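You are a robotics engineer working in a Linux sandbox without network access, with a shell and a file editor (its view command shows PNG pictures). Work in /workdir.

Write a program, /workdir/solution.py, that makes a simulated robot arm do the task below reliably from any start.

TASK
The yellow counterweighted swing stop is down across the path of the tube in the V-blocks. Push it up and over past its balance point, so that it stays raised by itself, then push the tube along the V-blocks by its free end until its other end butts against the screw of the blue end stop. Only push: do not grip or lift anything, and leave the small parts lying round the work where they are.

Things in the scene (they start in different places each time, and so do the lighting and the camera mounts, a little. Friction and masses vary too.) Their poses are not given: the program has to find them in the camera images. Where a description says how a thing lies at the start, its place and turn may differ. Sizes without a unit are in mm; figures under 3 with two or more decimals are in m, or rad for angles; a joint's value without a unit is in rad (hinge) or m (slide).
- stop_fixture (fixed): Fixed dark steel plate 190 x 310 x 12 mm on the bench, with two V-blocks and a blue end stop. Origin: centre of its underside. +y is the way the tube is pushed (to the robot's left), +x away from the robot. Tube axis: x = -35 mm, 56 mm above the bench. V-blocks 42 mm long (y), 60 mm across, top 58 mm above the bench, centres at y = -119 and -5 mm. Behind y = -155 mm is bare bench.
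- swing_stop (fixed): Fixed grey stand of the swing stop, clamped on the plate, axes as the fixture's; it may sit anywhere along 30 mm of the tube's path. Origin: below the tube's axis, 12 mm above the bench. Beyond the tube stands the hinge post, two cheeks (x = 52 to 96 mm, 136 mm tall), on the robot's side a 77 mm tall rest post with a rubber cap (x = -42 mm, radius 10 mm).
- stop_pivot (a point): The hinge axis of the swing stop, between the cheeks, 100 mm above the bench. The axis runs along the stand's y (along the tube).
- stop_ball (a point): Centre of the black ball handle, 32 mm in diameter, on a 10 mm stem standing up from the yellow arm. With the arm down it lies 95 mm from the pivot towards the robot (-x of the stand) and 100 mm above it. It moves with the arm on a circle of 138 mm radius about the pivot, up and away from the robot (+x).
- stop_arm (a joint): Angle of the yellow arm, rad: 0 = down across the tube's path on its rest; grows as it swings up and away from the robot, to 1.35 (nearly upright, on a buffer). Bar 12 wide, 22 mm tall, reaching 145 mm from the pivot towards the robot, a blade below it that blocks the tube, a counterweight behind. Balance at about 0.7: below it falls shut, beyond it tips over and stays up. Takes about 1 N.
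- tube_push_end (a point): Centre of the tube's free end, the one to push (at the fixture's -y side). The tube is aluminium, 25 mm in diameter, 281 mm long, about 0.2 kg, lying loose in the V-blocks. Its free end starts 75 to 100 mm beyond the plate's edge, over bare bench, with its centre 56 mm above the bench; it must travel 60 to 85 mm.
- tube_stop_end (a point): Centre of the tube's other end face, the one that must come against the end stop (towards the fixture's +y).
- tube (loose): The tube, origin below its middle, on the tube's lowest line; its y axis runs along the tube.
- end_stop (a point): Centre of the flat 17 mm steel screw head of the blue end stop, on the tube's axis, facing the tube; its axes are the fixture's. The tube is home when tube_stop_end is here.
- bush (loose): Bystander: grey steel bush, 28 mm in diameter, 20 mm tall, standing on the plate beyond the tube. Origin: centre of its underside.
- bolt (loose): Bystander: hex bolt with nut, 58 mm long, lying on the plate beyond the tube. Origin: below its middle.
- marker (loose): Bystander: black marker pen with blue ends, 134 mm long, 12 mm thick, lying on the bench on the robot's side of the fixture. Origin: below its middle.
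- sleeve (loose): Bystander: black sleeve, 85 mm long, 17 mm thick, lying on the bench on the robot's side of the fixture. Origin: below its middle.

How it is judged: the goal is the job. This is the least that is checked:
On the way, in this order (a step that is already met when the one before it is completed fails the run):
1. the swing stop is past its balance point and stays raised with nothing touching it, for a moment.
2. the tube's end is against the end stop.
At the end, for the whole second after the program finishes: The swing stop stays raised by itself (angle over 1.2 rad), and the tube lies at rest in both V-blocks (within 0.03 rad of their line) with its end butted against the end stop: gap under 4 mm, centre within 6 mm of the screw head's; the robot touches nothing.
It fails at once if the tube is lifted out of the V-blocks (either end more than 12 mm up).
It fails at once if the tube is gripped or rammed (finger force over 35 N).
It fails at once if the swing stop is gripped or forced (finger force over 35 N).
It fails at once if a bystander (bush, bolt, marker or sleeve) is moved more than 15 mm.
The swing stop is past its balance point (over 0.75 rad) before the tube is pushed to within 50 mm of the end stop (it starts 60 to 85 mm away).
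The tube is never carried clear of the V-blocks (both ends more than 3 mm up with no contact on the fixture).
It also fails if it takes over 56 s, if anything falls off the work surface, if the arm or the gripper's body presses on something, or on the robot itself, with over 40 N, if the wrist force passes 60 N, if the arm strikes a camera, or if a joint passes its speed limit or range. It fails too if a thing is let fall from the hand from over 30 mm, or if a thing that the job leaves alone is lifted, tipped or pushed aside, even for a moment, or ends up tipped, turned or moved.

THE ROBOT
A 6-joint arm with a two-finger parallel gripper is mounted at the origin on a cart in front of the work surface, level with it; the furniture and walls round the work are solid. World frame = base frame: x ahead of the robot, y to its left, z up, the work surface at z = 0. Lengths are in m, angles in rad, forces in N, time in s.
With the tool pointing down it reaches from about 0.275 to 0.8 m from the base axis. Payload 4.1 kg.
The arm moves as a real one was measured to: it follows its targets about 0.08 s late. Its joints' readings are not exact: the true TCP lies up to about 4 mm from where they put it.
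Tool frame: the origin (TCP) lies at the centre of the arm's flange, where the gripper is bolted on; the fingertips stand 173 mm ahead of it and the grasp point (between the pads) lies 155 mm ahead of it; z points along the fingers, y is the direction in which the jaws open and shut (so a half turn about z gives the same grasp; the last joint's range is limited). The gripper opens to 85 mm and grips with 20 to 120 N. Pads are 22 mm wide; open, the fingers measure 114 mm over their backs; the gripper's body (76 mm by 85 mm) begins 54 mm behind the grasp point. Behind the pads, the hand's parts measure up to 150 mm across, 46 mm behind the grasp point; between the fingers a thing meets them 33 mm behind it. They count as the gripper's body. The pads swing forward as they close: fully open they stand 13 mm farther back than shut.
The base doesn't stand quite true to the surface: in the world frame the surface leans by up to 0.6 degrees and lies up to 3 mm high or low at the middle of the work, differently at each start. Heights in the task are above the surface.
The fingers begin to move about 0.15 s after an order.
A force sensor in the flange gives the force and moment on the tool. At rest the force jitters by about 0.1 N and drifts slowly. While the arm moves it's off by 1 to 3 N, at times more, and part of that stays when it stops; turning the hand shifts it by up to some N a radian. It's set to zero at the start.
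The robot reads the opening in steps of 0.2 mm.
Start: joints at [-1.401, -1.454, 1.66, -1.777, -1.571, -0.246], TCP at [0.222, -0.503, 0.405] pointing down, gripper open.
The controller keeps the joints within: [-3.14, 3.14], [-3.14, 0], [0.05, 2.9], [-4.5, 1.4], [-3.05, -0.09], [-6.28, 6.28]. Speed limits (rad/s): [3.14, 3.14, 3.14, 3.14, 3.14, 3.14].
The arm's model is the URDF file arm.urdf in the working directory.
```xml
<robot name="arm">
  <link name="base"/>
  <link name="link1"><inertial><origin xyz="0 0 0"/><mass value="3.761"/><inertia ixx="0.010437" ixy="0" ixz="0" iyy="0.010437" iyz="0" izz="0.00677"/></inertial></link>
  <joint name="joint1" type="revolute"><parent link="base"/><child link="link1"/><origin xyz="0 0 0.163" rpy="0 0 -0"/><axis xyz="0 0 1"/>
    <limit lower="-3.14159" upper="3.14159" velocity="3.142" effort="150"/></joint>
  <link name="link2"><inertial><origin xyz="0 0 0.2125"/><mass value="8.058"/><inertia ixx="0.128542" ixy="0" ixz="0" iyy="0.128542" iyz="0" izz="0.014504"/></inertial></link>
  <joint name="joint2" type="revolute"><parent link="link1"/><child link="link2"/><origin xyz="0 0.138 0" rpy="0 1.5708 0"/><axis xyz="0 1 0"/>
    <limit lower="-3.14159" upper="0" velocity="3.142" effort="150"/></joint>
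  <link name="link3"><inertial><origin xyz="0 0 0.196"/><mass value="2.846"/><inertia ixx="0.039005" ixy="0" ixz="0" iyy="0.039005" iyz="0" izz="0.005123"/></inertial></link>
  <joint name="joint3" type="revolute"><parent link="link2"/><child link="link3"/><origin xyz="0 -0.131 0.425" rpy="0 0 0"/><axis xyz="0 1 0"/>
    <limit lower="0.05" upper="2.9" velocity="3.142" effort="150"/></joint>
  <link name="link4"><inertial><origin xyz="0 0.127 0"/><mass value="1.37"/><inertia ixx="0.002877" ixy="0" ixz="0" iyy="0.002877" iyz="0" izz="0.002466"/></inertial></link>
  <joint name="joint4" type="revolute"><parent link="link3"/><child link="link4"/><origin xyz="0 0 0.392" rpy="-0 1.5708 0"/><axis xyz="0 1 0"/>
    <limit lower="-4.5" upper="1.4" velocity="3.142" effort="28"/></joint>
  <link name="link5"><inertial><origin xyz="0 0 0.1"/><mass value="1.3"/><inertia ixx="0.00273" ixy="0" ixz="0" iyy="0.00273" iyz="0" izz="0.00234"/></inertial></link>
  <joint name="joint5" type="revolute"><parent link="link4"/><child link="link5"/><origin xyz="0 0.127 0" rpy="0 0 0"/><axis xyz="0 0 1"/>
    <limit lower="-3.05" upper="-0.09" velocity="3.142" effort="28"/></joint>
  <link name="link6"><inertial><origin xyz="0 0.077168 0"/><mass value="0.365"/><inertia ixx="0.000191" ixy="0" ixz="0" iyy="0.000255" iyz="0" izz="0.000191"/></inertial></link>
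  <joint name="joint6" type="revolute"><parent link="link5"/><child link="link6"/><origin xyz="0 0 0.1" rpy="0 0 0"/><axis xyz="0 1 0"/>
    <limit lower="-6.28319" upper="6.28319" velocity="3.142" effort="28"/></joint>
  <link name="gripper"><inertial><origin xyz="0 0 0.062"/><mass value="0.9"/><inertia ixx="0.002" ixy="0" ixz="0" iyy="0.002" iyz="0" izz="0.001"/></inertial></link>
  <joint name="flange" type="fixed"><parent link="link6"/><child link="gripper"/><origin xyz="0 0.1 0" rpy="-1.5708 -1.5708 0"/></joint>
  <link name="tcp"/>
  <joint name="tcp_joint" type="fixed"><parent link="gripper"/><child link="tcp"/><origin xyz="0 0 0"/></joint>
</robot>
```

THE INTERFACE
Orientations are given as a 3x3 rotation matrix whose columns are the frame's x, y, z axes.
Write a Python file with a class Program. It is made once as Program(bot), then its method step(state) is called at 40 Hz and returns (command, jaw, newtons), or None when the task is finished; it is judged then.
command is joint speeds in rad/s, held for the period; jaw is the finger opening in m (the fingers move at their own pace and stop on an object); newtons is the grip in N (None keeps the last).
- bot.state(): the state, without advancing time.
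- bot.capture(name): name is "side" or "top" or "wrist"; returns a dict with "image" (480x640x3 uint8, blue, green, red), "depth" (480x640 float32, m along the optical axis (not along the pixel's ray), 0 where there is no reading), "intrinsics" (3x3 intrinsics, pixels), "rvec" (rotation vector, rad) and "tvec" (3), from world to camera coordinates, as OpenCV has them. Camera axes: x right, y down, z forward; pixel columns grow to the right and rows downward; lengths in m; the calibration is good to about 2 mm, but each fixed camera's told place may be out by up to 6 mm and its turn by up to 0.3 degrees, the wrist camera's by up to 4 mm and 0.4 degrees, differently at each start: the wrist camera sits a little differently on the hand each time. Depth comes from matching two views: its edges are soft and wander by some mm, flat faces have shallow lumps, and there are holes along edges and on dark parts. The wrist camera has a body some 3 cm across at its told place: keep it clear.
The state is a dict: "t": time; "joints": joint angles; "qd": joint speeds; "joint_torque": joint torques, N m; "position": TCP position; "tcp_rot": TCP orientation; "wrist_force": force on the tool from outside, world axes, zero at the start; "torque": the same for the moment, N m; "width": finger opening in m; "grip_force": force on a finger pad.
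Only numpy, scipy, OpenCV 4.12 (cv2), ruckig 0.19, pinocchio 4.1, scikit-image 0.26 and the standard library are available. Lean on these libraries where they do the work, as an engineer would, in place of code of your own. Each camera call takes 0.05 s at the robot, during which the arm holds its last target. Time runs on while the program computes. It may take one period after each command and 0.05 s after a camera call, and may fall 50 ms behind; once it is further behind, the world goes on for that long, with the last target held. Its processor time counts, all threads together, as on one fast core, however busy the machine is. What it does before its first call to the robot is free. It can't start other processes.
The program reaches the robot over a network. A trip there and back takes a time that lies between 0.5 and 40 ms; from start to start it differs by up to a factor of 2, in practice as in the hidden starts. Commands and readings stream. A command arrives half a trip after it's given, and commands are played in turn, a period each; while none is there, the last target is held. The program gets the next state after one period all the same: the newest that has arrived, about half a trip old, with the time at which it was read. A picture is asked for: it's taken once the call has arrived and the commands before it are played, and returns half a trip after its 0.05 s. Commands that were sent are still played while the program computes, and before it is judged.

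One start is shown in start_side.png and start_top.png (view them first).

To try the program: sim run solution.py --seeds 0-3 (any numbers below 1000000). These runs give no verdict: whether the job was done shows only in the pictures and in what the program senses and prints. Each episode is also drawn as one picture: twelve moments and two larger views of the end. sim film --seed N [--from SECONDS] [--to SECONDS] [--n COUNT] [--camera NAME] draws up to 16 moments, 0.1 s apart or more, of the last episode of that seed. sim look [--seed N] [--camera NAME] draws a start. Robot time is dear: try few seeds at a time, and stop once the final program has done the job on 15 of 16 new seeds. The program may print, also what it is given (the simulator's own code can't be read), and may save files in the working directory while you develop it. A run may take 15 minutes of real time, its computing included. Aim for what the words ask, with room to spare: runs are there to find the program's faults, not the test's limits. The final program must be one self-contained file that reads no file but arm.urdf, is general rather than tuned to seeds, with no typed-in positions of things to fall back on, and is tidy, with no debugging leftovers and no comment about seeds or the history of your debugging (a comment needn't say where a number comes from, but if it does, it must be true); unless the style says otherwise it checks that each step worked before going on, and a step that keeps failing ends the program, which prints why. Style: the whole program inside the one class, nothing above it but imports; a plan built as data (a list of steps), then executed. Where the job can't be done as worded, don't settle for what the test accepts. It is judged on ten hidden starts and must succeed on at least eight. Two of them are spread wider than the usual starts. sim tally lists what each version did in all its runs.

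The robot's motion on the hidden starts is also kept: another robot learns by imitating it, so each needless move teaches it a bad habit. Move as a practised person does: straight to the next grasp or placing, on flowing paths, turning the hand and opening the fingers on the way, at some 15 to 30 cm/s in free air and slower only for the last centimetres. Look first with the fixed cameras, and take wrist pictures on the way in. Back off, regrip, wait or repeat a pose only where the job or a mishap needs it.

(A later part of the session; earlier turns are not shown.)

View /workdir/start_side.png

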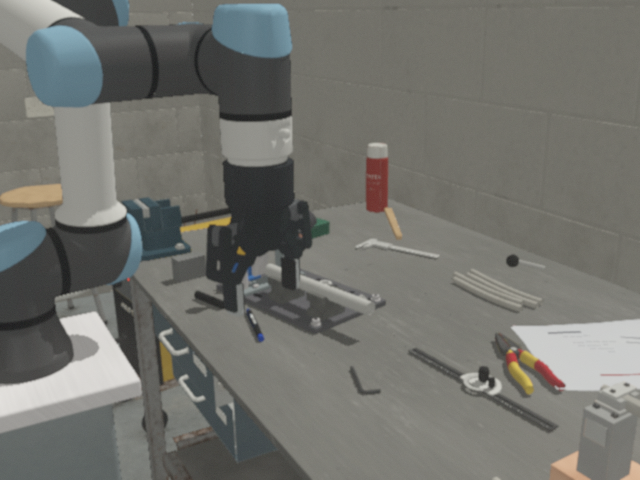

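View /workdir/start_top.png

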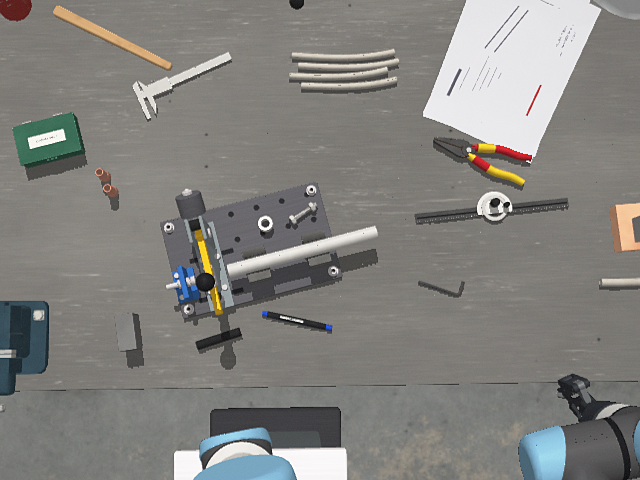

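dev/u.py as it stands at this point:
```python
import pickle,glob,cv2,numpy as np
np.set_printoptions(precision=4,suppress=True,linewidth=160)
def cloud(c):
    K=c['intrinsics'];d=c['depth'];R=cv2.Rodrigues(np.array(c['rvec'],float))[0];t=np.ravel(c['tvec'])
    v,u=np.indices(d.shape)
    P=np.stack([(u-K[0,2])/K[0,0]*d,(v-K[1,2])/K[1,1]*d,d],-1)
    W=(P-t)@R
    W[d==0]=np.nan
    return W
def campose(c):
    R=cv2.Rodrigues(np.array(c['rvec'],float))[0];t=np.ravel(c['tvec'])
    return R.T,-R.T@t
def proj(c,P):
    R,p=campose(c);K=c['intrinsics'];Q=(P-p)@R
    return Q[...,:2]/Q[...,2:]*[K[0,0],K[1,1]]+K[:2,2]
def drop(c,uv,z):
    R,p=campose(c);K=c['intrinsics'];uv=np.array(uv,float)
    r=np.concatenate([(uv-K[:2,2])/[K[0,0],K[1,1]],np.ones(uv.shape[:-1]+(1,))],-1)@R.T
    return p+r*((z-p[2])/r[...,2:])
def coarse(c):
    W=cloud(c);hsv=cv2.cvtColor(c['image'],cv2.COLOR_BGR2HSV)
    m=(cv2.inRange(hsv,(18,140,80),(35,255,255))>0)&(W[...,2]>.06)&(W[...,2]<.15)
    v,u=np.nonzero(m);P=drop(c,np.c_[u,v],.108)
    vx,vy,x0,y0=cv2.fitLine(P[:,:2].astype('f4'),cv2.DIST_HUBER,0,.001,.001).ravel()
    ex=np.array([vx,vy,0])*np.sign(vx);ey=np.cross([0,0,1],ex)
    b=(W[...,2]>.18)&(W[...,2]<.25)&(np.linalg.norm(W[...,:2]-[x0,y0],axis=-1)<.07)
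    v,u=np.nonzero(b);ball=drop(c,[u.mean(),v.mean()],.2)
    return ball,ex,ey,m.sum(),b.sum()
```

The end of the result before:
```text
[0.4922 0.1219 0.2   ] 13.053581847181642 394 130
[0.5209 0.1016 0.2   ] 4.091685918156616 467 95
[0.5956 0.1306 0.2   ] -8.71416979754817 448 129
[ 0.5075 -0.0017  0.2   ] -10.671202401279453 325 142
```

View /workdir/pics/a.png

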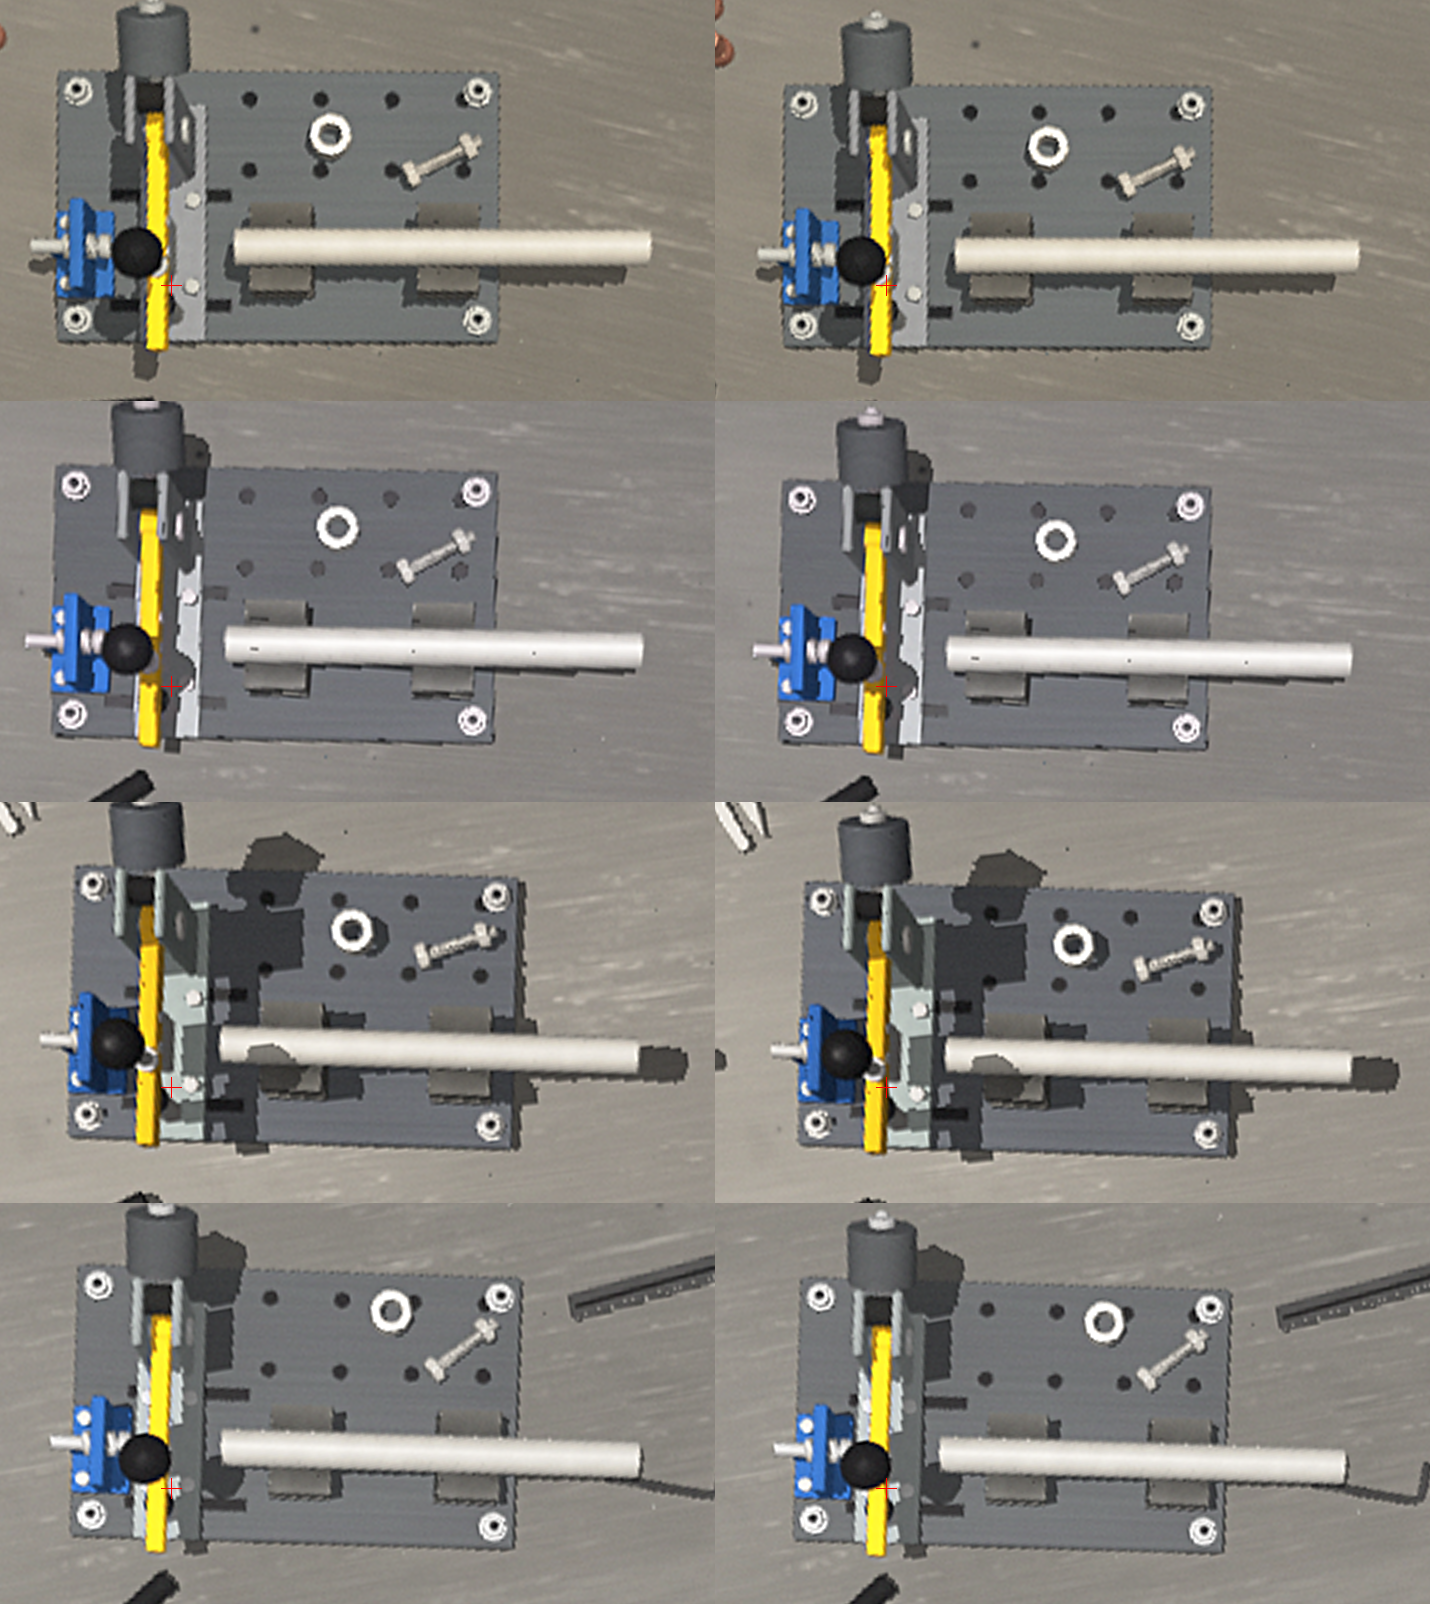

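```bash
cd /workdir; cat > dev/explore.py <<'E'
import cv2, pickle, os
import numpy as np
import pinocchio as pin
from scipy.interpolate import BSpline
from scipy.spatial.transform import Rotation, Slerp
class Program:
    DT=.025
    def __init__(self, bot):
        self.bot=bot
        self.model=pin.buildModelFromUrdf('arm.urdf');self.data=self.model.createData();self.tcp=self.model.getFrameId('tcp')
        self.state=bot.state();self.q=np.array(self.state['joints'])
        pin.framesForwardKinematics(self.model,self.data,self.q);M=self.data.oMf[self.tcp]
        self.rot=M.rotation.copy();self.tip=M.translation+.173*self.rot[:,2];self.vel=np.zeros(3)
        self.log=[];self.pics=[];self.phase=''
        self.run=self.execute()
    def step(self,s):
        self.state=s
        self.log.append((self.phase,s,self.tip.copy(),self.q.copy()))
        r=next(self.run,None)
        if r is None: pickle.dump((self.log,self.pics),open(f'data/e_{self.tag}.pkl','wb'))
        return r
    def cap(self,n):
        c=self.bot.capture(n);self.pics.append((self.phase,n,c,self.bot.state()));return c
    def view(self,c):
        R=cv2.Rodrigues(np.array(c['rvec'],float))[0];return R.T,-R.T@np.ravel(c['tvec']),c['intrinsics']
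    def cloud(self,c):
        R,p,K=self.view(c);d=c['depth'];v,u=np.indices(d.shape)
        W=np.stack([(u-K[0,2])/K[0,0]*d,(v-K[1,2])/K[1,1]*d,d],-1)@R.T+p;W[d==0]=np.nan;return W
    def proj(self,c,P):
        R,p,K=self.view(c);Q=(P-p)@R
        return Q[...,:2]/Q[...,2:]*[K[0,0],K[1,1]]+K[:2,2]
    def drop(self,c,uv,z):
        R,p,K=self.view(c);uv=np.array(uv,float)
        r=np.concatenate([(uv-K[:2,2])/[K[0,0],K[1,1]],np.ones(uv.shape[:-1]+(1,))],-1)@R.T
        return p+r*((z-p[2])/r[...,2:])
    def survey(self):
        c=self.cap('top');W=self.cloud(c);hsv=cv2.cvtColor(c['image'],cv2.COLOR_BGR2HSV)
        m=(cv2.inRange(hsv,(18,140,80),(35,255,255))>0)&(W[...,2]>.06)&(W[...,2]<.15)
        v,u=np.nonzero(m);P=self.drop(c,np.c_[u,v],.108)
        vx,vy,x0,y0=cv2.fitLine(P[:,:2].astype('f4'),cv2.DIST_HUBER,0,.001,.001).ravel()
        b=(W[...,2]>.18)&(W[...,2]<.25)&(np.linalg.norm(W[...,:2]-[x0,y0],axis=-1)<.07)
        v,u=np.nonzero(b);self.ball=self.drop(c,[u.mean(),v.mean()],.2)
        yaw=np.arctan(vy/vx);g=cv2.cvtColor(c['image'],cv2.COLOR_BGR2GRAY).astype('f4')
        T=np.zeros((37,293),'f4');T[6:-6,6:-6]=1;best=(-1,)
        X,Y=np.meshgrid(np.arange(-35,75)*.001,np.arange(-380,0)*.001,indexing='ij')
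        for a in yaw+np.radians(np.arange(-4,4.1,.5)):
            A=Rotation.from_euler('z',a).as_matrix()
            P=self.ball*[1,1,0]+np.stack([X,Y,0*X+.056],-1)@A.T
            r=cv2.matchTemplate(cv2.remap(g,self.proj(c,P).astype('f4'),None,cv2.INTER_LINEAR),T,cv2.TM_CCOEFF_NORMED)
            _,s,_,(j,i)=cv2.minMaxLoc(r)
            if s>best[0]:best=(s,A,P[i+18,j+146])
        s,self.A,mid=best;self.end=mid-.1405*self.A[:,1]
        self.tag='%d_%d'%(self.ball[0]*1000,self.ball[1]*1000)
        print(self.tag,s,self.ball,self.end,self.A.T@(self.end-self.ball))
    def cmd(self,p,R):
        q=self.q.copy();goal=pin.SE3(R,p-.173*R[:,2])
        for _ in range(3):
            J=pin.computeFrameJacobian(self.model,self.data,q,self.tcp,pin.LOCAL)
            pin.framesForwardKinematics(self.model,self.data,q)
            q+=np.linalg.solve(J,pin.log6(self.data.oMf[self.tcp].actInv(goal)).vector)
        qd=(q-self.q)/self.DT;self.q=q;self.vel=(p-self.tip)/self.DT;self.tip=p;self.rot=R
        return qd,0.,20.
    def glide(self,pts,caps,rot=None,vend=0,until=None):
        v0=np.linalg.norm(self.vel);pts=[self.tip]+list(pts);caps=[max(caps[0],v0)]+list(caps)
        if v0>.01: pts.insert(1,self.tip+self.vel*.2);caps.insert(1,caps[0])
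        n=len(pts);k=min(3,n-1);kn=np.r_[np.zeros(k),np.linspace(0,1,n-k+1),np.ones(k)]
        u=np.linspace(0,1,300);P=BSpline(kn,np.array(pts),k)(u);v=BSpline(kn,np.array(caps),k)(u)
        ds=np.linalg.norm(np.diff(P,axis=0),axis=1);s=np.r_[0,np.cumsum(ds)]
        kap=np.linalg.norm(np.gradient(np.gradient(P,s,axis=0),s,axis=0),axis=1)
        v=np.minimum(v,np.sqrt(.7/(kap+1e-6)));v[0]=v0;v[-1]=vend
        for i in range(299):v[i+1]=min(v[i+1],np.sqrt(v[i]**2+1.2*ds[i]))
        for i in range(298,-1,-1):v[i]=min(v[i],np.sqrt(v[i+1]**2+1.2*ds[i]))
        t=np.r_[0,np.cumsum(2*ds/(v[1:]+v[:-1]))];N=int(np.ceil(t[-1]/self.DT))
        sl=Slerp([0,1],Rotation.from_matrix([self.rot,self.rot if rot is None else rot]))
        for f in np.arange(1,N+1)/N:
            if until and until():return True
            yield self.cmd(np.array([np.interp(f*t[-1],t,c) for c in P.T]),sl(f*f*(3-2*f)).as_matrix())
    def hold(self,T):
        for _ in range(int(T/self.DT)):yield self.cmd(self.tip,self.rot)
    def execute(self):
        self.survey();A=self.A;B=lambda *p:self.ball+A@p;E=lambda *p:self.end+A@p
        down=A@np.diag([1.,-1,-1])
        self.phase='toball'
        yield from self.glide([B(-.07,-.2,.03),B(-.07,-.07,.02)],[.28,.28],down,.1)
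        self.cap('wrist');self.phase='swing'
        arc=[B(.095-.138*np.cos(.811+a)-.027,0,.138*np.sin(.811+a)-.1-.012) for a in np.arange(0,1.01,.2)]
        yield from self.glide([B(-.065,-.005,-.008),B(-.045,0,-.012)]+arc+[arc[-1]+A@[.015,0,.02],arc[-1]+A@[.015,-.02,.045]],[.1,.07]+[.05,.08,.1,.1,.1,.1]+[.15,.2],vend=.15)
        self.cap('wrist');self.phase='totube'
        tilt=A@Rotation.from_euler('x',.26).as_matrix()@np.diag([1.,-1,-1])
        yield from self.glide([E(0,-.045,.12),E(0,-.045,.045)],[.28,.28],tilt,.06)
        self.cap('wrist');self.cap('top');self.phase='push'
        yield from self.glide([E(0,-.04,-.003),E(0,-.02,-.003),E(0,0,-.003),E(0,.02,-.003),E(0,.038,-.003)],[.1,.06,.04,.06,.06],vend=.01)
        self.phase='creep'
        yield from self.hold(.3)
        self.cap('wrist');self.cap('side')
        f0=self.state['wrist_force']@A[:,1]
        yield from self.glide([E(0,.095,-.003)],[.01],until=lambda:f0-self.state['wrist_force']@A[:,1]>5)
        self.phase='home'
        yield from self.hold(.3)
        self.phase='back'
        yield from self.glide([self.tip+A@[0,-.02,0],self.tip+A@[0,-.03,.04]],[.1,.1])
        yield from self.hold(.2)
        self.cap('top');self.cap('wrist');self.cap('side')
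E
sim run dev/explore.py --seeds 1-2; ls data pics
```

```text
seed 1: ran (15.37 s, 0.09 s of it while the program computed)
  peaks (forces smoothed over 0.04 s; joint_speed as a share of its limit): {'wrist_N': 47.9, 'joint_speed': 0.21}
  printed:
    492_121 0.8438031673431396 [0.49216267 0.12186391 0.2       ] [ 0.58801575 -0.1941526   0.056     ] [ 0.022  -0.3295 -0.144 ]
seed 2: stopped at 4.23 s: the force at the wrist passed 60 N (4.23 s, 0.11 s of it while the program computed)
  peaks (forces smoothed over 0.04 s; joint_speed as a share of its limit): {'wrist_N': 61.91, 'joint_speed': 0.21}
  printed:
    595_130 0.8106225728988647 [0.59555485 0.13064849 0.2       ] [ 0.56297033 -0.19117367  0.056     ] [ 0.025  -0.3225 -0.144 ]
seed 1 drawn, picture: /workdir/pics/film_6_1.png
seed 2 drawn, picture: /workdir/pics/film_6_2.png
2 run
data:
e_492_121.pkl
g0_993.pkl
g1_992.pkl
g2_990.pkl
g3_991.pkl

pics:
a.png
b.png
film_6_1.png
film_6_2.png
look_1.png
look_2.png
look_3.png
look_4.png
```

View /workdir/pics/film_6_1.png

View /workdir/pics/film_6_2.png

```bash
cd /workdir; cat > dev/l.py <<'E'
from u import *
import sys
log,pics=pickle.load(open(sys.argv[1],'rb'))
for i,(ph,s,tip,q) in enumerate(log):
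    if ph in sys.argv[2].split(',') and i%int(sys.argv[3])==0: print(ph,'%.3f'%s['t'],tip,s['position']+.173*s['tcp_rot'][:,2],s['wrist_force'].round(1),s['grip_force'],s['width'])
ims=[p[2]['image'] for p in pics]
while len(ims)%3:ims.append(ims[0]*0)
cv2.imwrite('pics/a.png',np.vstack([np.hstack(ims[i:i+3]) for i in range(0,len(ims),3)]))
E
python3 dev/l.py data/e_492_121.pkl swing 1
```

View /workdir/pics/a.png

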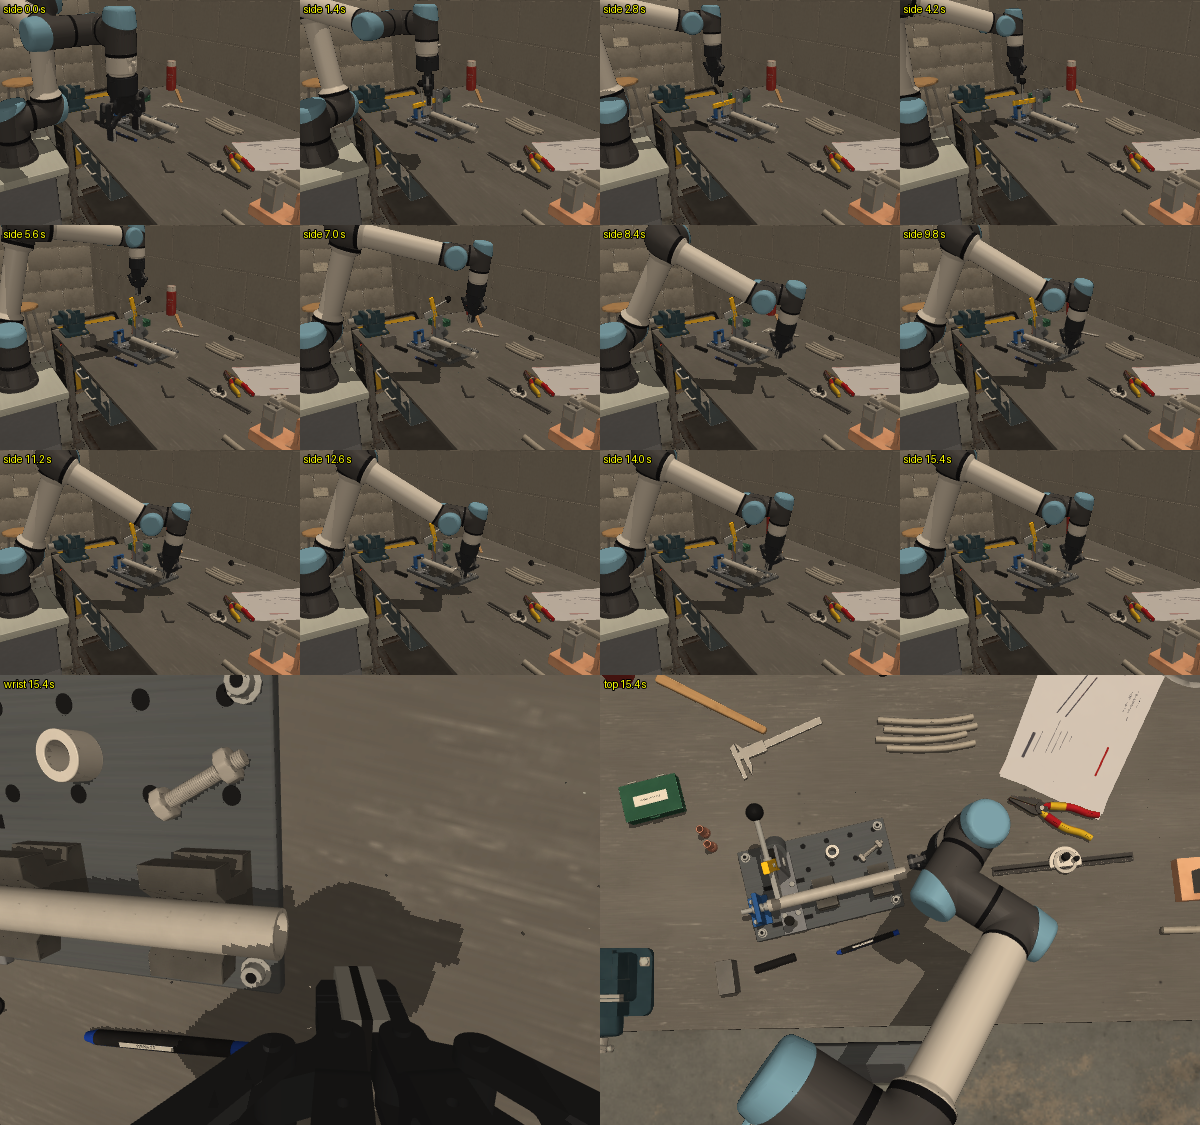

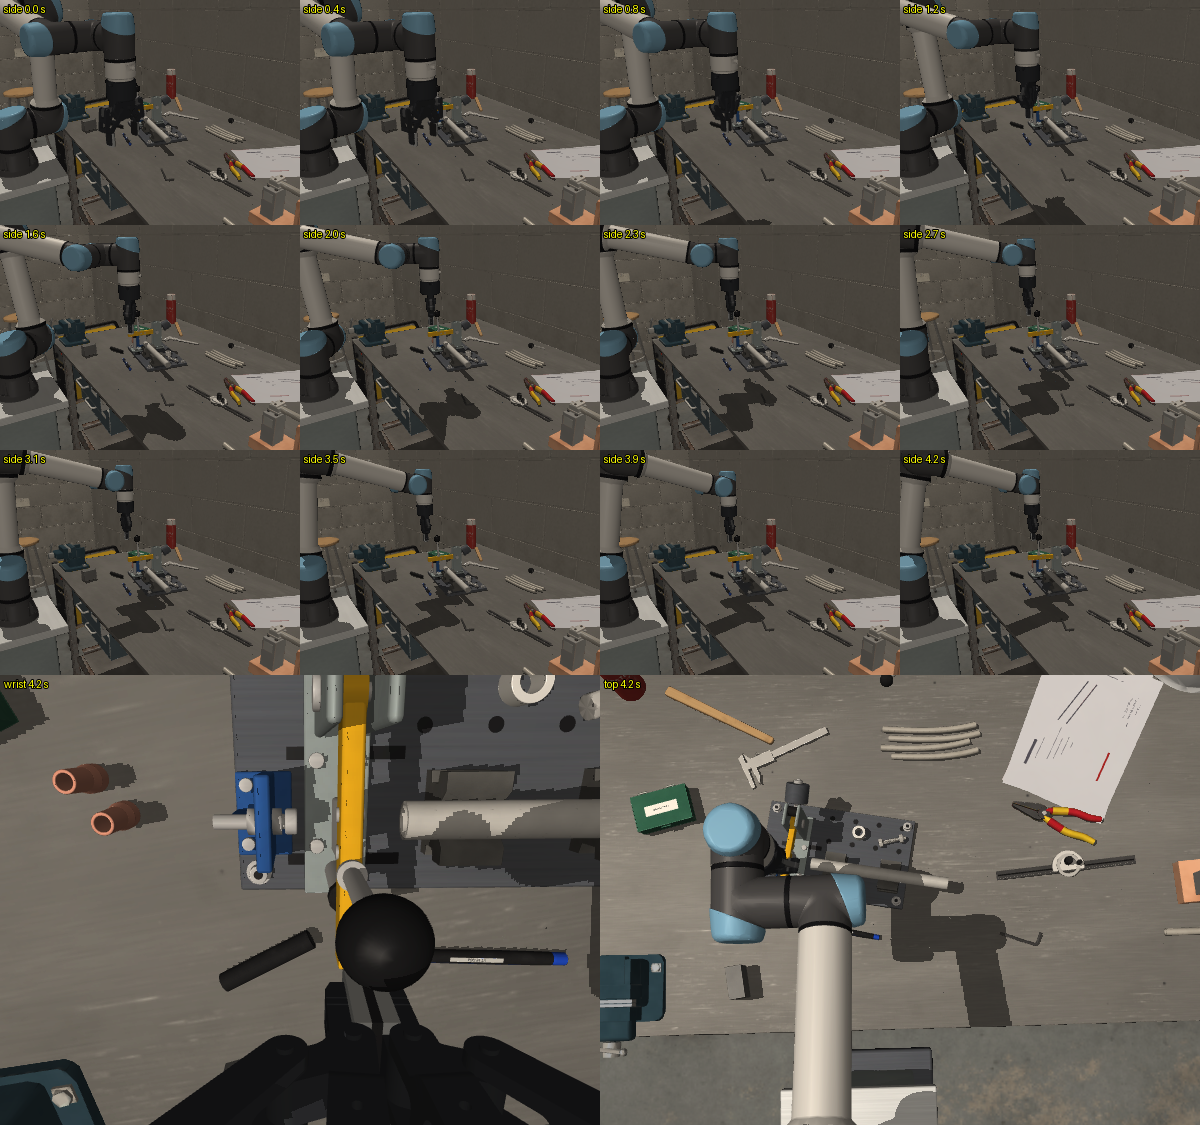

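```text
swing 2.675 [0.4392 0.0405 0.2197] [0.4399 0.0371 0.2201] [2.  7.4 0.2] 0.0 0.0
swing 2.700 [0.4387 0.043  0.2194] [0.4397 0.0382 0.22  ] [2.  6.  0.4] 0.0 0.0
swing 2.725 [0.4382 0.0456 0.2189] [0.4394 0.0398 0.2198] [2.1 5.9 0.2] 0.0 0.0
swing 2.750 [0.4377 0.0482 0.2183] [0.439  0.0418 0.2195] [2.1 6.5 0.6] 0.0 0.0
swing 2.775 [0.4372 0.0507 0.2177] [0.4386 0.0441 0.2192] [1.6 7.  0.7] 0.0 0.0
swing 2.800 [0.4368 0.0532 0.217 ] [0.4381 0.0465 0.2186] [1.8 7.2 0.6] 0.0 0.0
swing 2.825 [0.4364 0.0557 0.2162] [0.4377 0.049  0.2181] [1.9 7.1 0.5] 0.0 0.0
swing 2.850 [0.436  0.0582 0.2153] [0.4372 0.0515 0.2174] [2.1 7.2 0.4] 0.0 0.0
swing 2.875 [0.4357 0.0607 0.2144] [0.4367 0.054  0.2167] [1.8 7.7 0.1] 0.0 0.0
swing 2.900 [0.4353 0.0631 0.2135] [0.4364 0.0565 0.2158] [1.4 7.5 0.1] 0.0 0.0
swing 2.925 [0.435  0.0655 0.2125] [0.436 0.059 0.215] [1.5 7.2 0.3] 0.0 0.0
swing 2.950 [0.4348 0.0679 0.2114] [0.4356 0.0614 0.2141] [1.2 7.2 0.4] 0.0 0.0
swing 2.975 [0.4345 0.0702 0.2103] [0.4353 0.0638 0.2131] [1.2 7.3 0.1] 0.0 0.0
swing 3.000 [0.4343 0.0725 0.2092] [0.435  0.0662 0.2121] [1.3 7.1 0.2] 0.0 0.0
swing 3.025 [0.4341 0.0748 0.208 ] [0.4348 0.0686 0.2111] [2.1 7.  0.5] 0.0 0.0
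swing 3.050 [0.434  0.0771 0.2069] [0.4345 0.071  0.2099] [ 1.8  6.9 -0.1] 0.0 0.0
swing 3.075 [0.4339 0.0794 0.2057] [0.4343 0.0733 0.2088] [1.6 7.2 0.1] 0.0 0.0
swing 3.100 [0.4338 0.0816 0.2045] [0.4342 0.0756 0.2076] [1.5 7.3 0. ] 0.0 0.0
swing 3.125 [0.4338 0.0838 0.2032] [0.434  0.0778 0.2064] [1.8 7.2 0.5] 0.0 0.0
swing 3.150 [0.4338 0.086  0.202 ] [0.4339 0.0801 0.2053] [2.  7.5 0.4] 0.0 0.0
swing 3.175 [0.4339 0.0881 0.2008] [0.4339 0.0823 0.2041] [1.9 7.1 0.2] 0.0 0.0
swing 3.200 [0.434  0.0902 0.1995] [0.4339 0.0845 0.2029] [ 2.3  7.4 -0.1] 0.0 0.0
swing 3.225 [0.4343 0.0923 0.1983] [0.4339 0.0866 0.2016] [ 2.3  7.5 -0.1] 0.0 0.0
swing 3.250 [0.4346 0.0944 0.1971] [0.434  0.0888 0.2004] [ 2.2  7.8 -0.5] 0.0 0.0
swing 3.275 [0.435  0.0964 0.1959] [0.4342 0.0909 0.1992] [ 2.   7.5 -0.2] 0.0 0.0
swing 3.300 [0.4355 0.0984 0.1948] [0.4345 0.093  0.198 ] [ 1.3  7.3 -0. ] 0.0 0.0
swing 3.325 [0.4362 0.1003 0.1937] [0.4348 0.095  0.1968] [ 1.3  7.6 -0. ] 0.0 0.0
swing 3.350 [0.4371 0.1021 0.1927] [0.4353 0.097  0.1956] [ 1.   6.9 -0.1] 0.0 0.0
swing 3.375 [0.4381 0.1038 0.1918] [0.4359 0.0989 0.1946] [ 1.3  7.5 -0.1] 0.0 0.0
swing 3.400 [0.4394 0.1054 0.191 ] [0.4366 0.1008 0.1935] [1.5 7.2 0.3] 0.0 0.0
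swing 3.425 [0.4408 0.1068 0.1903] [0.4376 0.1026 0.1926] [1.8 8.  0. ] 0.0 0.0
swing 3.450 [0.4423 0.108  0.1898] [0.4386 0.1042 0.1916] [1.3 7.9 0.3] 0.0 0.0
swing 3.475 [0.444  0.109  0.1893] [0.44   0.1057 0.191 ] [ 1.8  7.8 -0. ] 0.0 0.0
swing 3.500 [0.4457 0.1098 0.189 ] [0.4414 0.107  0.1902] [ 1.4  8.  -0.6] 0.0 0.0
swing 3.525 [0.4474 0.1105 0.1888] [0.4429 0.1082 0.1897] [ 1.1  7.9 -0.3] 0.0 0.0
swing 3.550 [0.449  0.1111 0.1886] [0.4445 0.1091 0.1893] [ 1.7  8.1 -0.5] 0.0 0.0
swing 3.575 [0.4506 0.1117 0.1884] [0.4462 0.1099 0.1891] [ 1.7  7.6 -0.3] 0.0 0.0
swing 3.600 [0.4522 0.1122 0.1884] [0.4478 0.1106 0.1888] [ 1.8  7.6 -0.7] 0.0 0.0
swing 3.625 [0.4538 0.1127 0.1883] [0.4495 0.1113 0.1886] [ 1.8  7.4 -0.6] 0.0 0.0
swing 3.650 [0.4553 0.1131 0.1883] [0.4511 0.1119 0.1884] [ 1.5  7.5 -0.6] 0.0 0.0
swing 3.675 [0.4568 0.1135 0.1884] [0.4526 0.1124 0.1884] [ 1.4  7.5 -0.4] 0.0 0.0
swing 3.700 [0.4583 0.1139 0.1886] [0.4542 0.1128 0.1884] [ 1.5  7.4 -0.7] 0.0 0.0
swing 3.725 [0.4597 0.1143 0.1888] [0.4557 0.1132 0.1884] [ 2.   7.9 -0.6] 0.0 0.0
swing 3.750 [0.4611 0.1146 0.1891] [0.4572 0.1137 0.1885] [ 2.3  7.8 -0.4] 0.0 0.0
swing 3.775 [0.4625 0.115  0.1894] [0.4586 0.114  0.1887] [ 1.7  7.9 -0.4] 0.0 0.0
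swing 3.800 [0.4638 0.1153 0.1898] [0.4601 0.1144 0.1889] [ 1.9  7.7 -0.3] 0.0 0.0
swing 3.825 [0.4651 0.1156 0.1903] [0.4615 0.1147 0.1892] [ 1.7  7.6 -0.6] 0.0 0.0
swing 3.850 [0.4665 0.1159 0.1909] [0.4629 0.1151 0.1896] [ 1.8  7.8 -0.5] 0.0 0.0
swing 3.875 [0.4678 0.1162 0.1915] [0.4642 0.1154 0.19  ] [ 1.4  7.8 -0.4] 0.0 0.0
swing 3.900 [0.469  0.1165 0.1921] [0.4655 0.1157 0.1905] [ 1.1  7.6 -0.1] 0.0 0.0
swing 3.925 [0.4703 0.1168 0.1928] [0.4668 0.116  0.1911] [ 1.4  7.4 -0.4] 0.0 0.0
swing 3.950 [0.4716 0.1171 0.1936] [0.4681 0.1163 0.1917] [ 1.2  7.3 -0.7] 0.0 0.0
swing 3.975 [0.4729 0.1174 0.1944] [0.4694 0.1166 0.1923] [-1.8  6.7 -0.6] 1.0679889097809792 0.0
swing 4.000 [0.4742 0.1177 0.1952] [0.4706 0.1169 0.193 ] [-5.1  6.4  3.9] 3.1855494529008865 -0.0
swing 4.025 [0.4755 0.118  0.196 ] [0.4717 0.1171 0.1938] [-10.6   5.1   9.6] 5.722131282091141 -0.0
swing 4.050 [0.4768 0.1183 0.1969] [0.4729 0.1174 0.1947] [-14.4   4.7  14.5] 8.003247678279877 -0.0
swing 4.075 [0.4782 0.1186 0.1978] [0.4741 0.1176 0.1957] [-18.2   4.   18.5] 9.96041625738144 -0.0
swing 4.100 [0.4796 0.1189 0.1988] [0.4753 0.1179 0.1967] [-21.7   3.2  22.3] 11.663545668125153 -0.0
swing 4.125 [0.481  0.1193 0.1998] [0.4765 0.1181 0.1978] [-24.5   2.3  26.3] 13.156660795211792 -0.0
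swing 4.150 [0.4824 0.1196 0.2008] [0.4778 0.1184 0.1989] [-26.9   2.   29.9] 14.469077289104462 -0.0
swing 4.175 [0.4839 0.1199 0.2018] [0.4792 0.1187 0.2   ] [-29.2   1.7  33.1] 15.62495470046997 -0.0
swing 4.200 [0.4854 0.1203 0.2028] [0.4806 0.119  0.2012] [-31.4   1.1  36.1] 16.64554238319397 -0.0
swing 4.225 [0.487  0.1207 0.2038] [0.482  0.1194 0.2024] [-33.    1.   38.7] 17.55190908908844 -0.0
swing 4.250 [0.4886 0.121  0.2049] [0.4837 0.1198 0.2035] [-2.8  7.3  5.2] 2.153662070631981 -0.0
swing 4.275 [0.4903 0.1214 0.2059] [0.4857 0.1204 0.2042] [ 2.2  7.6 -0.4] 0.0 -0.0
swing 4.300 [0.492  0.1218 0.2069] [0.4875 0.1208 0.2049] [ 1.7  7.7 -0.4] 0.0 -0.0
swing 4.325 [0.4938 0.1222 0.208 ] [0.4892 0.1212 0.2056] [-0.7  6.8 -0.7] 1.207502894103527 0.0
swing 4.350 [0.4956 0.1227 0.209 ] [0.4908 0.1216 0.2065] [0.5 7.5 0.8] 0.427827425301075 -0.0
swing 4.375 [0.4975 0.1231 0.21  ] [0.4925 0.122  0.2074] [-1.7  6.8  3.5] 1.6514575481414795 -0.0
swing 4.400 [0.4994 0.1235 0.211 ] [0.4943 0.1224 0.2084] [-0.8  7.5  2.4] 1.0181474313139915 -0.0
swing 4.425 [0.5014 0.124  0.2119] [0.4962 0.1228 0.2095] [-0.2  6.7  1.9] 0.8503721840679646 -0.0
swing 4.450 [0.5034 0.1245 0.2129] [0.4981 0.1232 0.2105] [-0.7  7.1  2. ] 0.9799814969301224 -0.0
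swing 4.475 [0.5055 0.1249 0.2138] [0.5    0.1237 0.2114] [0.1 7.3 1.4] 0.7047691382467747 -0.0
swing 4.500 [0.5076 0.1254 0.2148] [0.502  0.1242 0.2123] [0.2 7.6 1.9] 0.7674926519393921 -0.0
swing 4.525 [0.5097 0.1259 0.2156] [0.5041 0.1246 0.2134] [1.  7.8 1.2] 0.6188968755304813 -0.0
swing 4.550 [0.5119 0.1264 0.2165] [0.5061 0.1252 0.2142] [0.9 7.7 1.4] 0.5970744788646698 -0.0
swing 4.575 [0.5141 0.127  0.2173] [0.5083 0.1256 0.2151] [1.1 7.5 1.5] 0.5290276184678078 -0.0
swing 4.600 [0.5164 0.1275 0.2181] [0.5104 0.1261 0.216 ] [0.9 7.2 1.3] 0.4773464798927307 -0.0
swing 4.625 [0.5186 0.128  0.2189] [0.5127 0.1266 0.2169] [1.2 7.3 1. ] 0.4400450550019741 -0.0
swing 4.650 [0.5209 0.1285 0.2196] [0.5149 0.1271 0.2177] [1.1 7.  1. ] 0.38857871666550636 -0.0
swing 4.675 [0.5233 0.1291 0.2202] [0.5171 0.1276 0.2185] [0.9 7.  0.5] 0.3602103888988495 -0.0
swing 4.700 [0.5256 0.1296 0.2209] [0.5194 0.1282 0.2192] [1.  7.  0.2] 0.3178201988339424 -0.0
swing 4.725 [0.528  0.1302 0.2215] [0.5217 0.1287 0.2198] [1.1 7.4 0.8] 0.29230029322206974 -0.0
swing 4.750 [0.5303 0.1307 0.222 ] [0.524  0.1292 0.2205] [1.3 7.7 0.9] 0.2590438351035118 -0.0
swing 4.775 [0.5327 0.1313 0.2225] [0.5264 0.1298 0.2211] [1.2 7.5 0.8] 0.23491758853197098 -0.0
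swing 4.800 [0.5351 0.1318 0.223 ] [0.5287 0.1303 0.2217] [1.3 7.7 0.7] 0.20884284283965826 -0.0
swing 4.825 [0.5375 0.1324 0.2234] [0.5311 0.1309 0.2222] [1.3 7.8 0.3] 0.18643062561750412 -0.0
swing 4.850 [0.5399 0.1329 0.2238] [0.5335 0.1314 0.2227] [1.6 7.5 0.6] 0.16546804457902908 -0.0
swing 4.875 [0.5423 0.1335 0.2241] [0.5359 0.132  0.2231] [1.5 7.5 0.6] 0.14516499359160662 -0.0
swing 4.900 [0.5447 0.134  0.2244] [0.5383 0.1325 0.2235] [1.1 7.6 0.4] 0.1276012882590294 -0.0
swing 4.925 [0.5471 0.1346 0.2246] [0.5407 0.1331 0.2239] [ 1.1  7.5 -0.1] 0.10968169430270791 -0.0
swing 4.950 [0.5495 0.1352 0.2248] [0.5431 0.1337 0.2242] [1.1 7.  0.1] 0.09406337281689048 -0.0
swing 4.975 [0.5519 0.1357 0.2249] [0.5455 0.1342 0.2245] [1.2 7.1 0.5] 0.0785970501601696 -0.0
swing 5.000 [0.5544 0.1363 0.225 ] [0.5479 0.1348 0.2247] [1.  7.1 0.5] 0.06419156910851598 -0.0
swing 5.025 [0.5568 0.1368 0.2251] [0.5503 0.1353 0.2248] [1.4 7.3 0.3] 0.05072006955742836 -0.0
swing 5.050 [0.5592 0.1374 0.2251] [0.5528 0.1359 0.225 ] [0.9 7.5 0.2] 0.03763760905712843 -0.0
swing 5.075 [0.5616 0.138  0.225 ] [0.5552 0.1365 0.2251] [1.1 7.6 0. ] 0.025531205465085804 -0.0
swing 5.100 [0.5641 0.1385 0.225 ] [0.5576 0.137  0.2251] [ 1.6  8.  -0. ] 0.01431026088539511 0.0
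swing 5.125 [0.5665 0.1391 0.2248] [0.56   0.1376 0.2251] [1.8 7.3 0.5] 0.0044334810809232295 0.0
swing 5.150 [0.5689 0.1397 0.2247] [0.5625 0.1382 0.2251] [1.6 7.4 0.6] 0.031281643314287066 0.0
swing 5.175 [0.5713 0.1402 0.2246] [0.5649 0.1387 0.225 ] [1.1 7.4 1.1] 0.36990707740187645 -0.0
swing 5.200 [0.5738 0.1408 0.2245] [0.5673 0.1393 0.2249] [1.3 8.2 1.6] 0.5766330286860466 -0.0
swing 5.225 [0.5762 0.1414 0.2245] [0.5697 0.1399 0.2248] [1.5 8.6 2. ] 0.7310034893453121 -0.0
swing 5.250 [0.5787 0.1419 0.2247] [0.5722 0.1404 0.2248] [1.2 8.6 1.4] 0.8271089382469654 -0.0
swing 5.275 [0.5812 0.1425 0.2249] [0.5746 0.141  0.2248] [1.8 8.1 1.9] 0.8280417881906033 -0.0
swing 5.300 [0.5837 0.1431 0.2254] [0.5771 0.1416 0.2248] [1.6 7.9 0.6] 0.26674230583012104 -0.0
swing 5.325 [0.5862 0.1437 0.2262] [0.5795 0.1422 0.225 ] [1.1 7.4 0. ] 0.0 -0.0
swing 5.350 [0.5886 0.1442 0.2272] [0.5819 0.1427 0.2253] [ 1.4  6.8 -0.5] 0.0 0.0
swing 5.375 [0.591  0.1448 0.2285] [0.5844 0.1433 0.2258] [ 1.4  7.3 -1.2] 0.0 0.0
swing 5.400 [0.5934 0.1452 0.2302] [0.5868 0.1439 0.2267] [ 1.5  7.1 -0.8] 0.0 0.0
swing 5.425 [0.5955 0.1455 0.2322] [0.5893 0.1444 0.2277] [ 1.6  7.4 -1.2] 0.0 0.0
swing 5.450 [0.5975 0.1455 0.2345] [0.5916 0.1449 0.2292] [ 1.8  7.6 -1. ] 0.0 0.0
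swing 5.475 [0.5994 0.1451 0.2371] [0.5939 0.1452 0.231 ] [ 1.8  7.9 -1. ] 0.0 0.0
swing 5.500 [0.6011 0.1444 0.24  ] [0.5959 0.1452 0.233 ] [ 1.9  7.7 -0.8] 0.0 0.0
swing 5.525 [0.6026 0.1433 0.2431] [0.5979 0.145  0.2354] [ 2.4  8.1 -0.4] 0.0 0.0
swing 5.550 [0.604  0.1419 0.2464] [0.5997 0.1446 0.238 ] [ 2.4  8.2 -0.5] 0.0 0.0
swing 5.575 [0.6052 0.1402 0.2498] [0.6014 0.1438 0.241 ] [ 2.4  8.3 -0.6] 0.0 0.0
swing 5.600 [0.6063 0.1382 0.2533] [0.6029 0.1426 0.2442] [ 1.7  8.9 -1. ] 0.0 0.0
swing 5.625 [0.6073 0.1359 0.2569] [0.6042 0.1411 0.2474] [ 1.6  8.6 -0.5] 0.0 0.0
swing 5.650 [0.6082 0.1334 0.2605] [0.6054 0.1393 0.2508] [ 2.4  8.4 -1.2] 0.0 0.0
swing 5.675 [0.6089 0.1309 0.2639] [0.6065 0.1373 0.2544] [ 2.3  8.5 -0.4] 0.0 0.0
swing 5.700 [0.6095 0.1285 0.267 ] [0.6075 0.135  0.2579] [ 1.7  7.6 -0.5] 0.0 0.0
```

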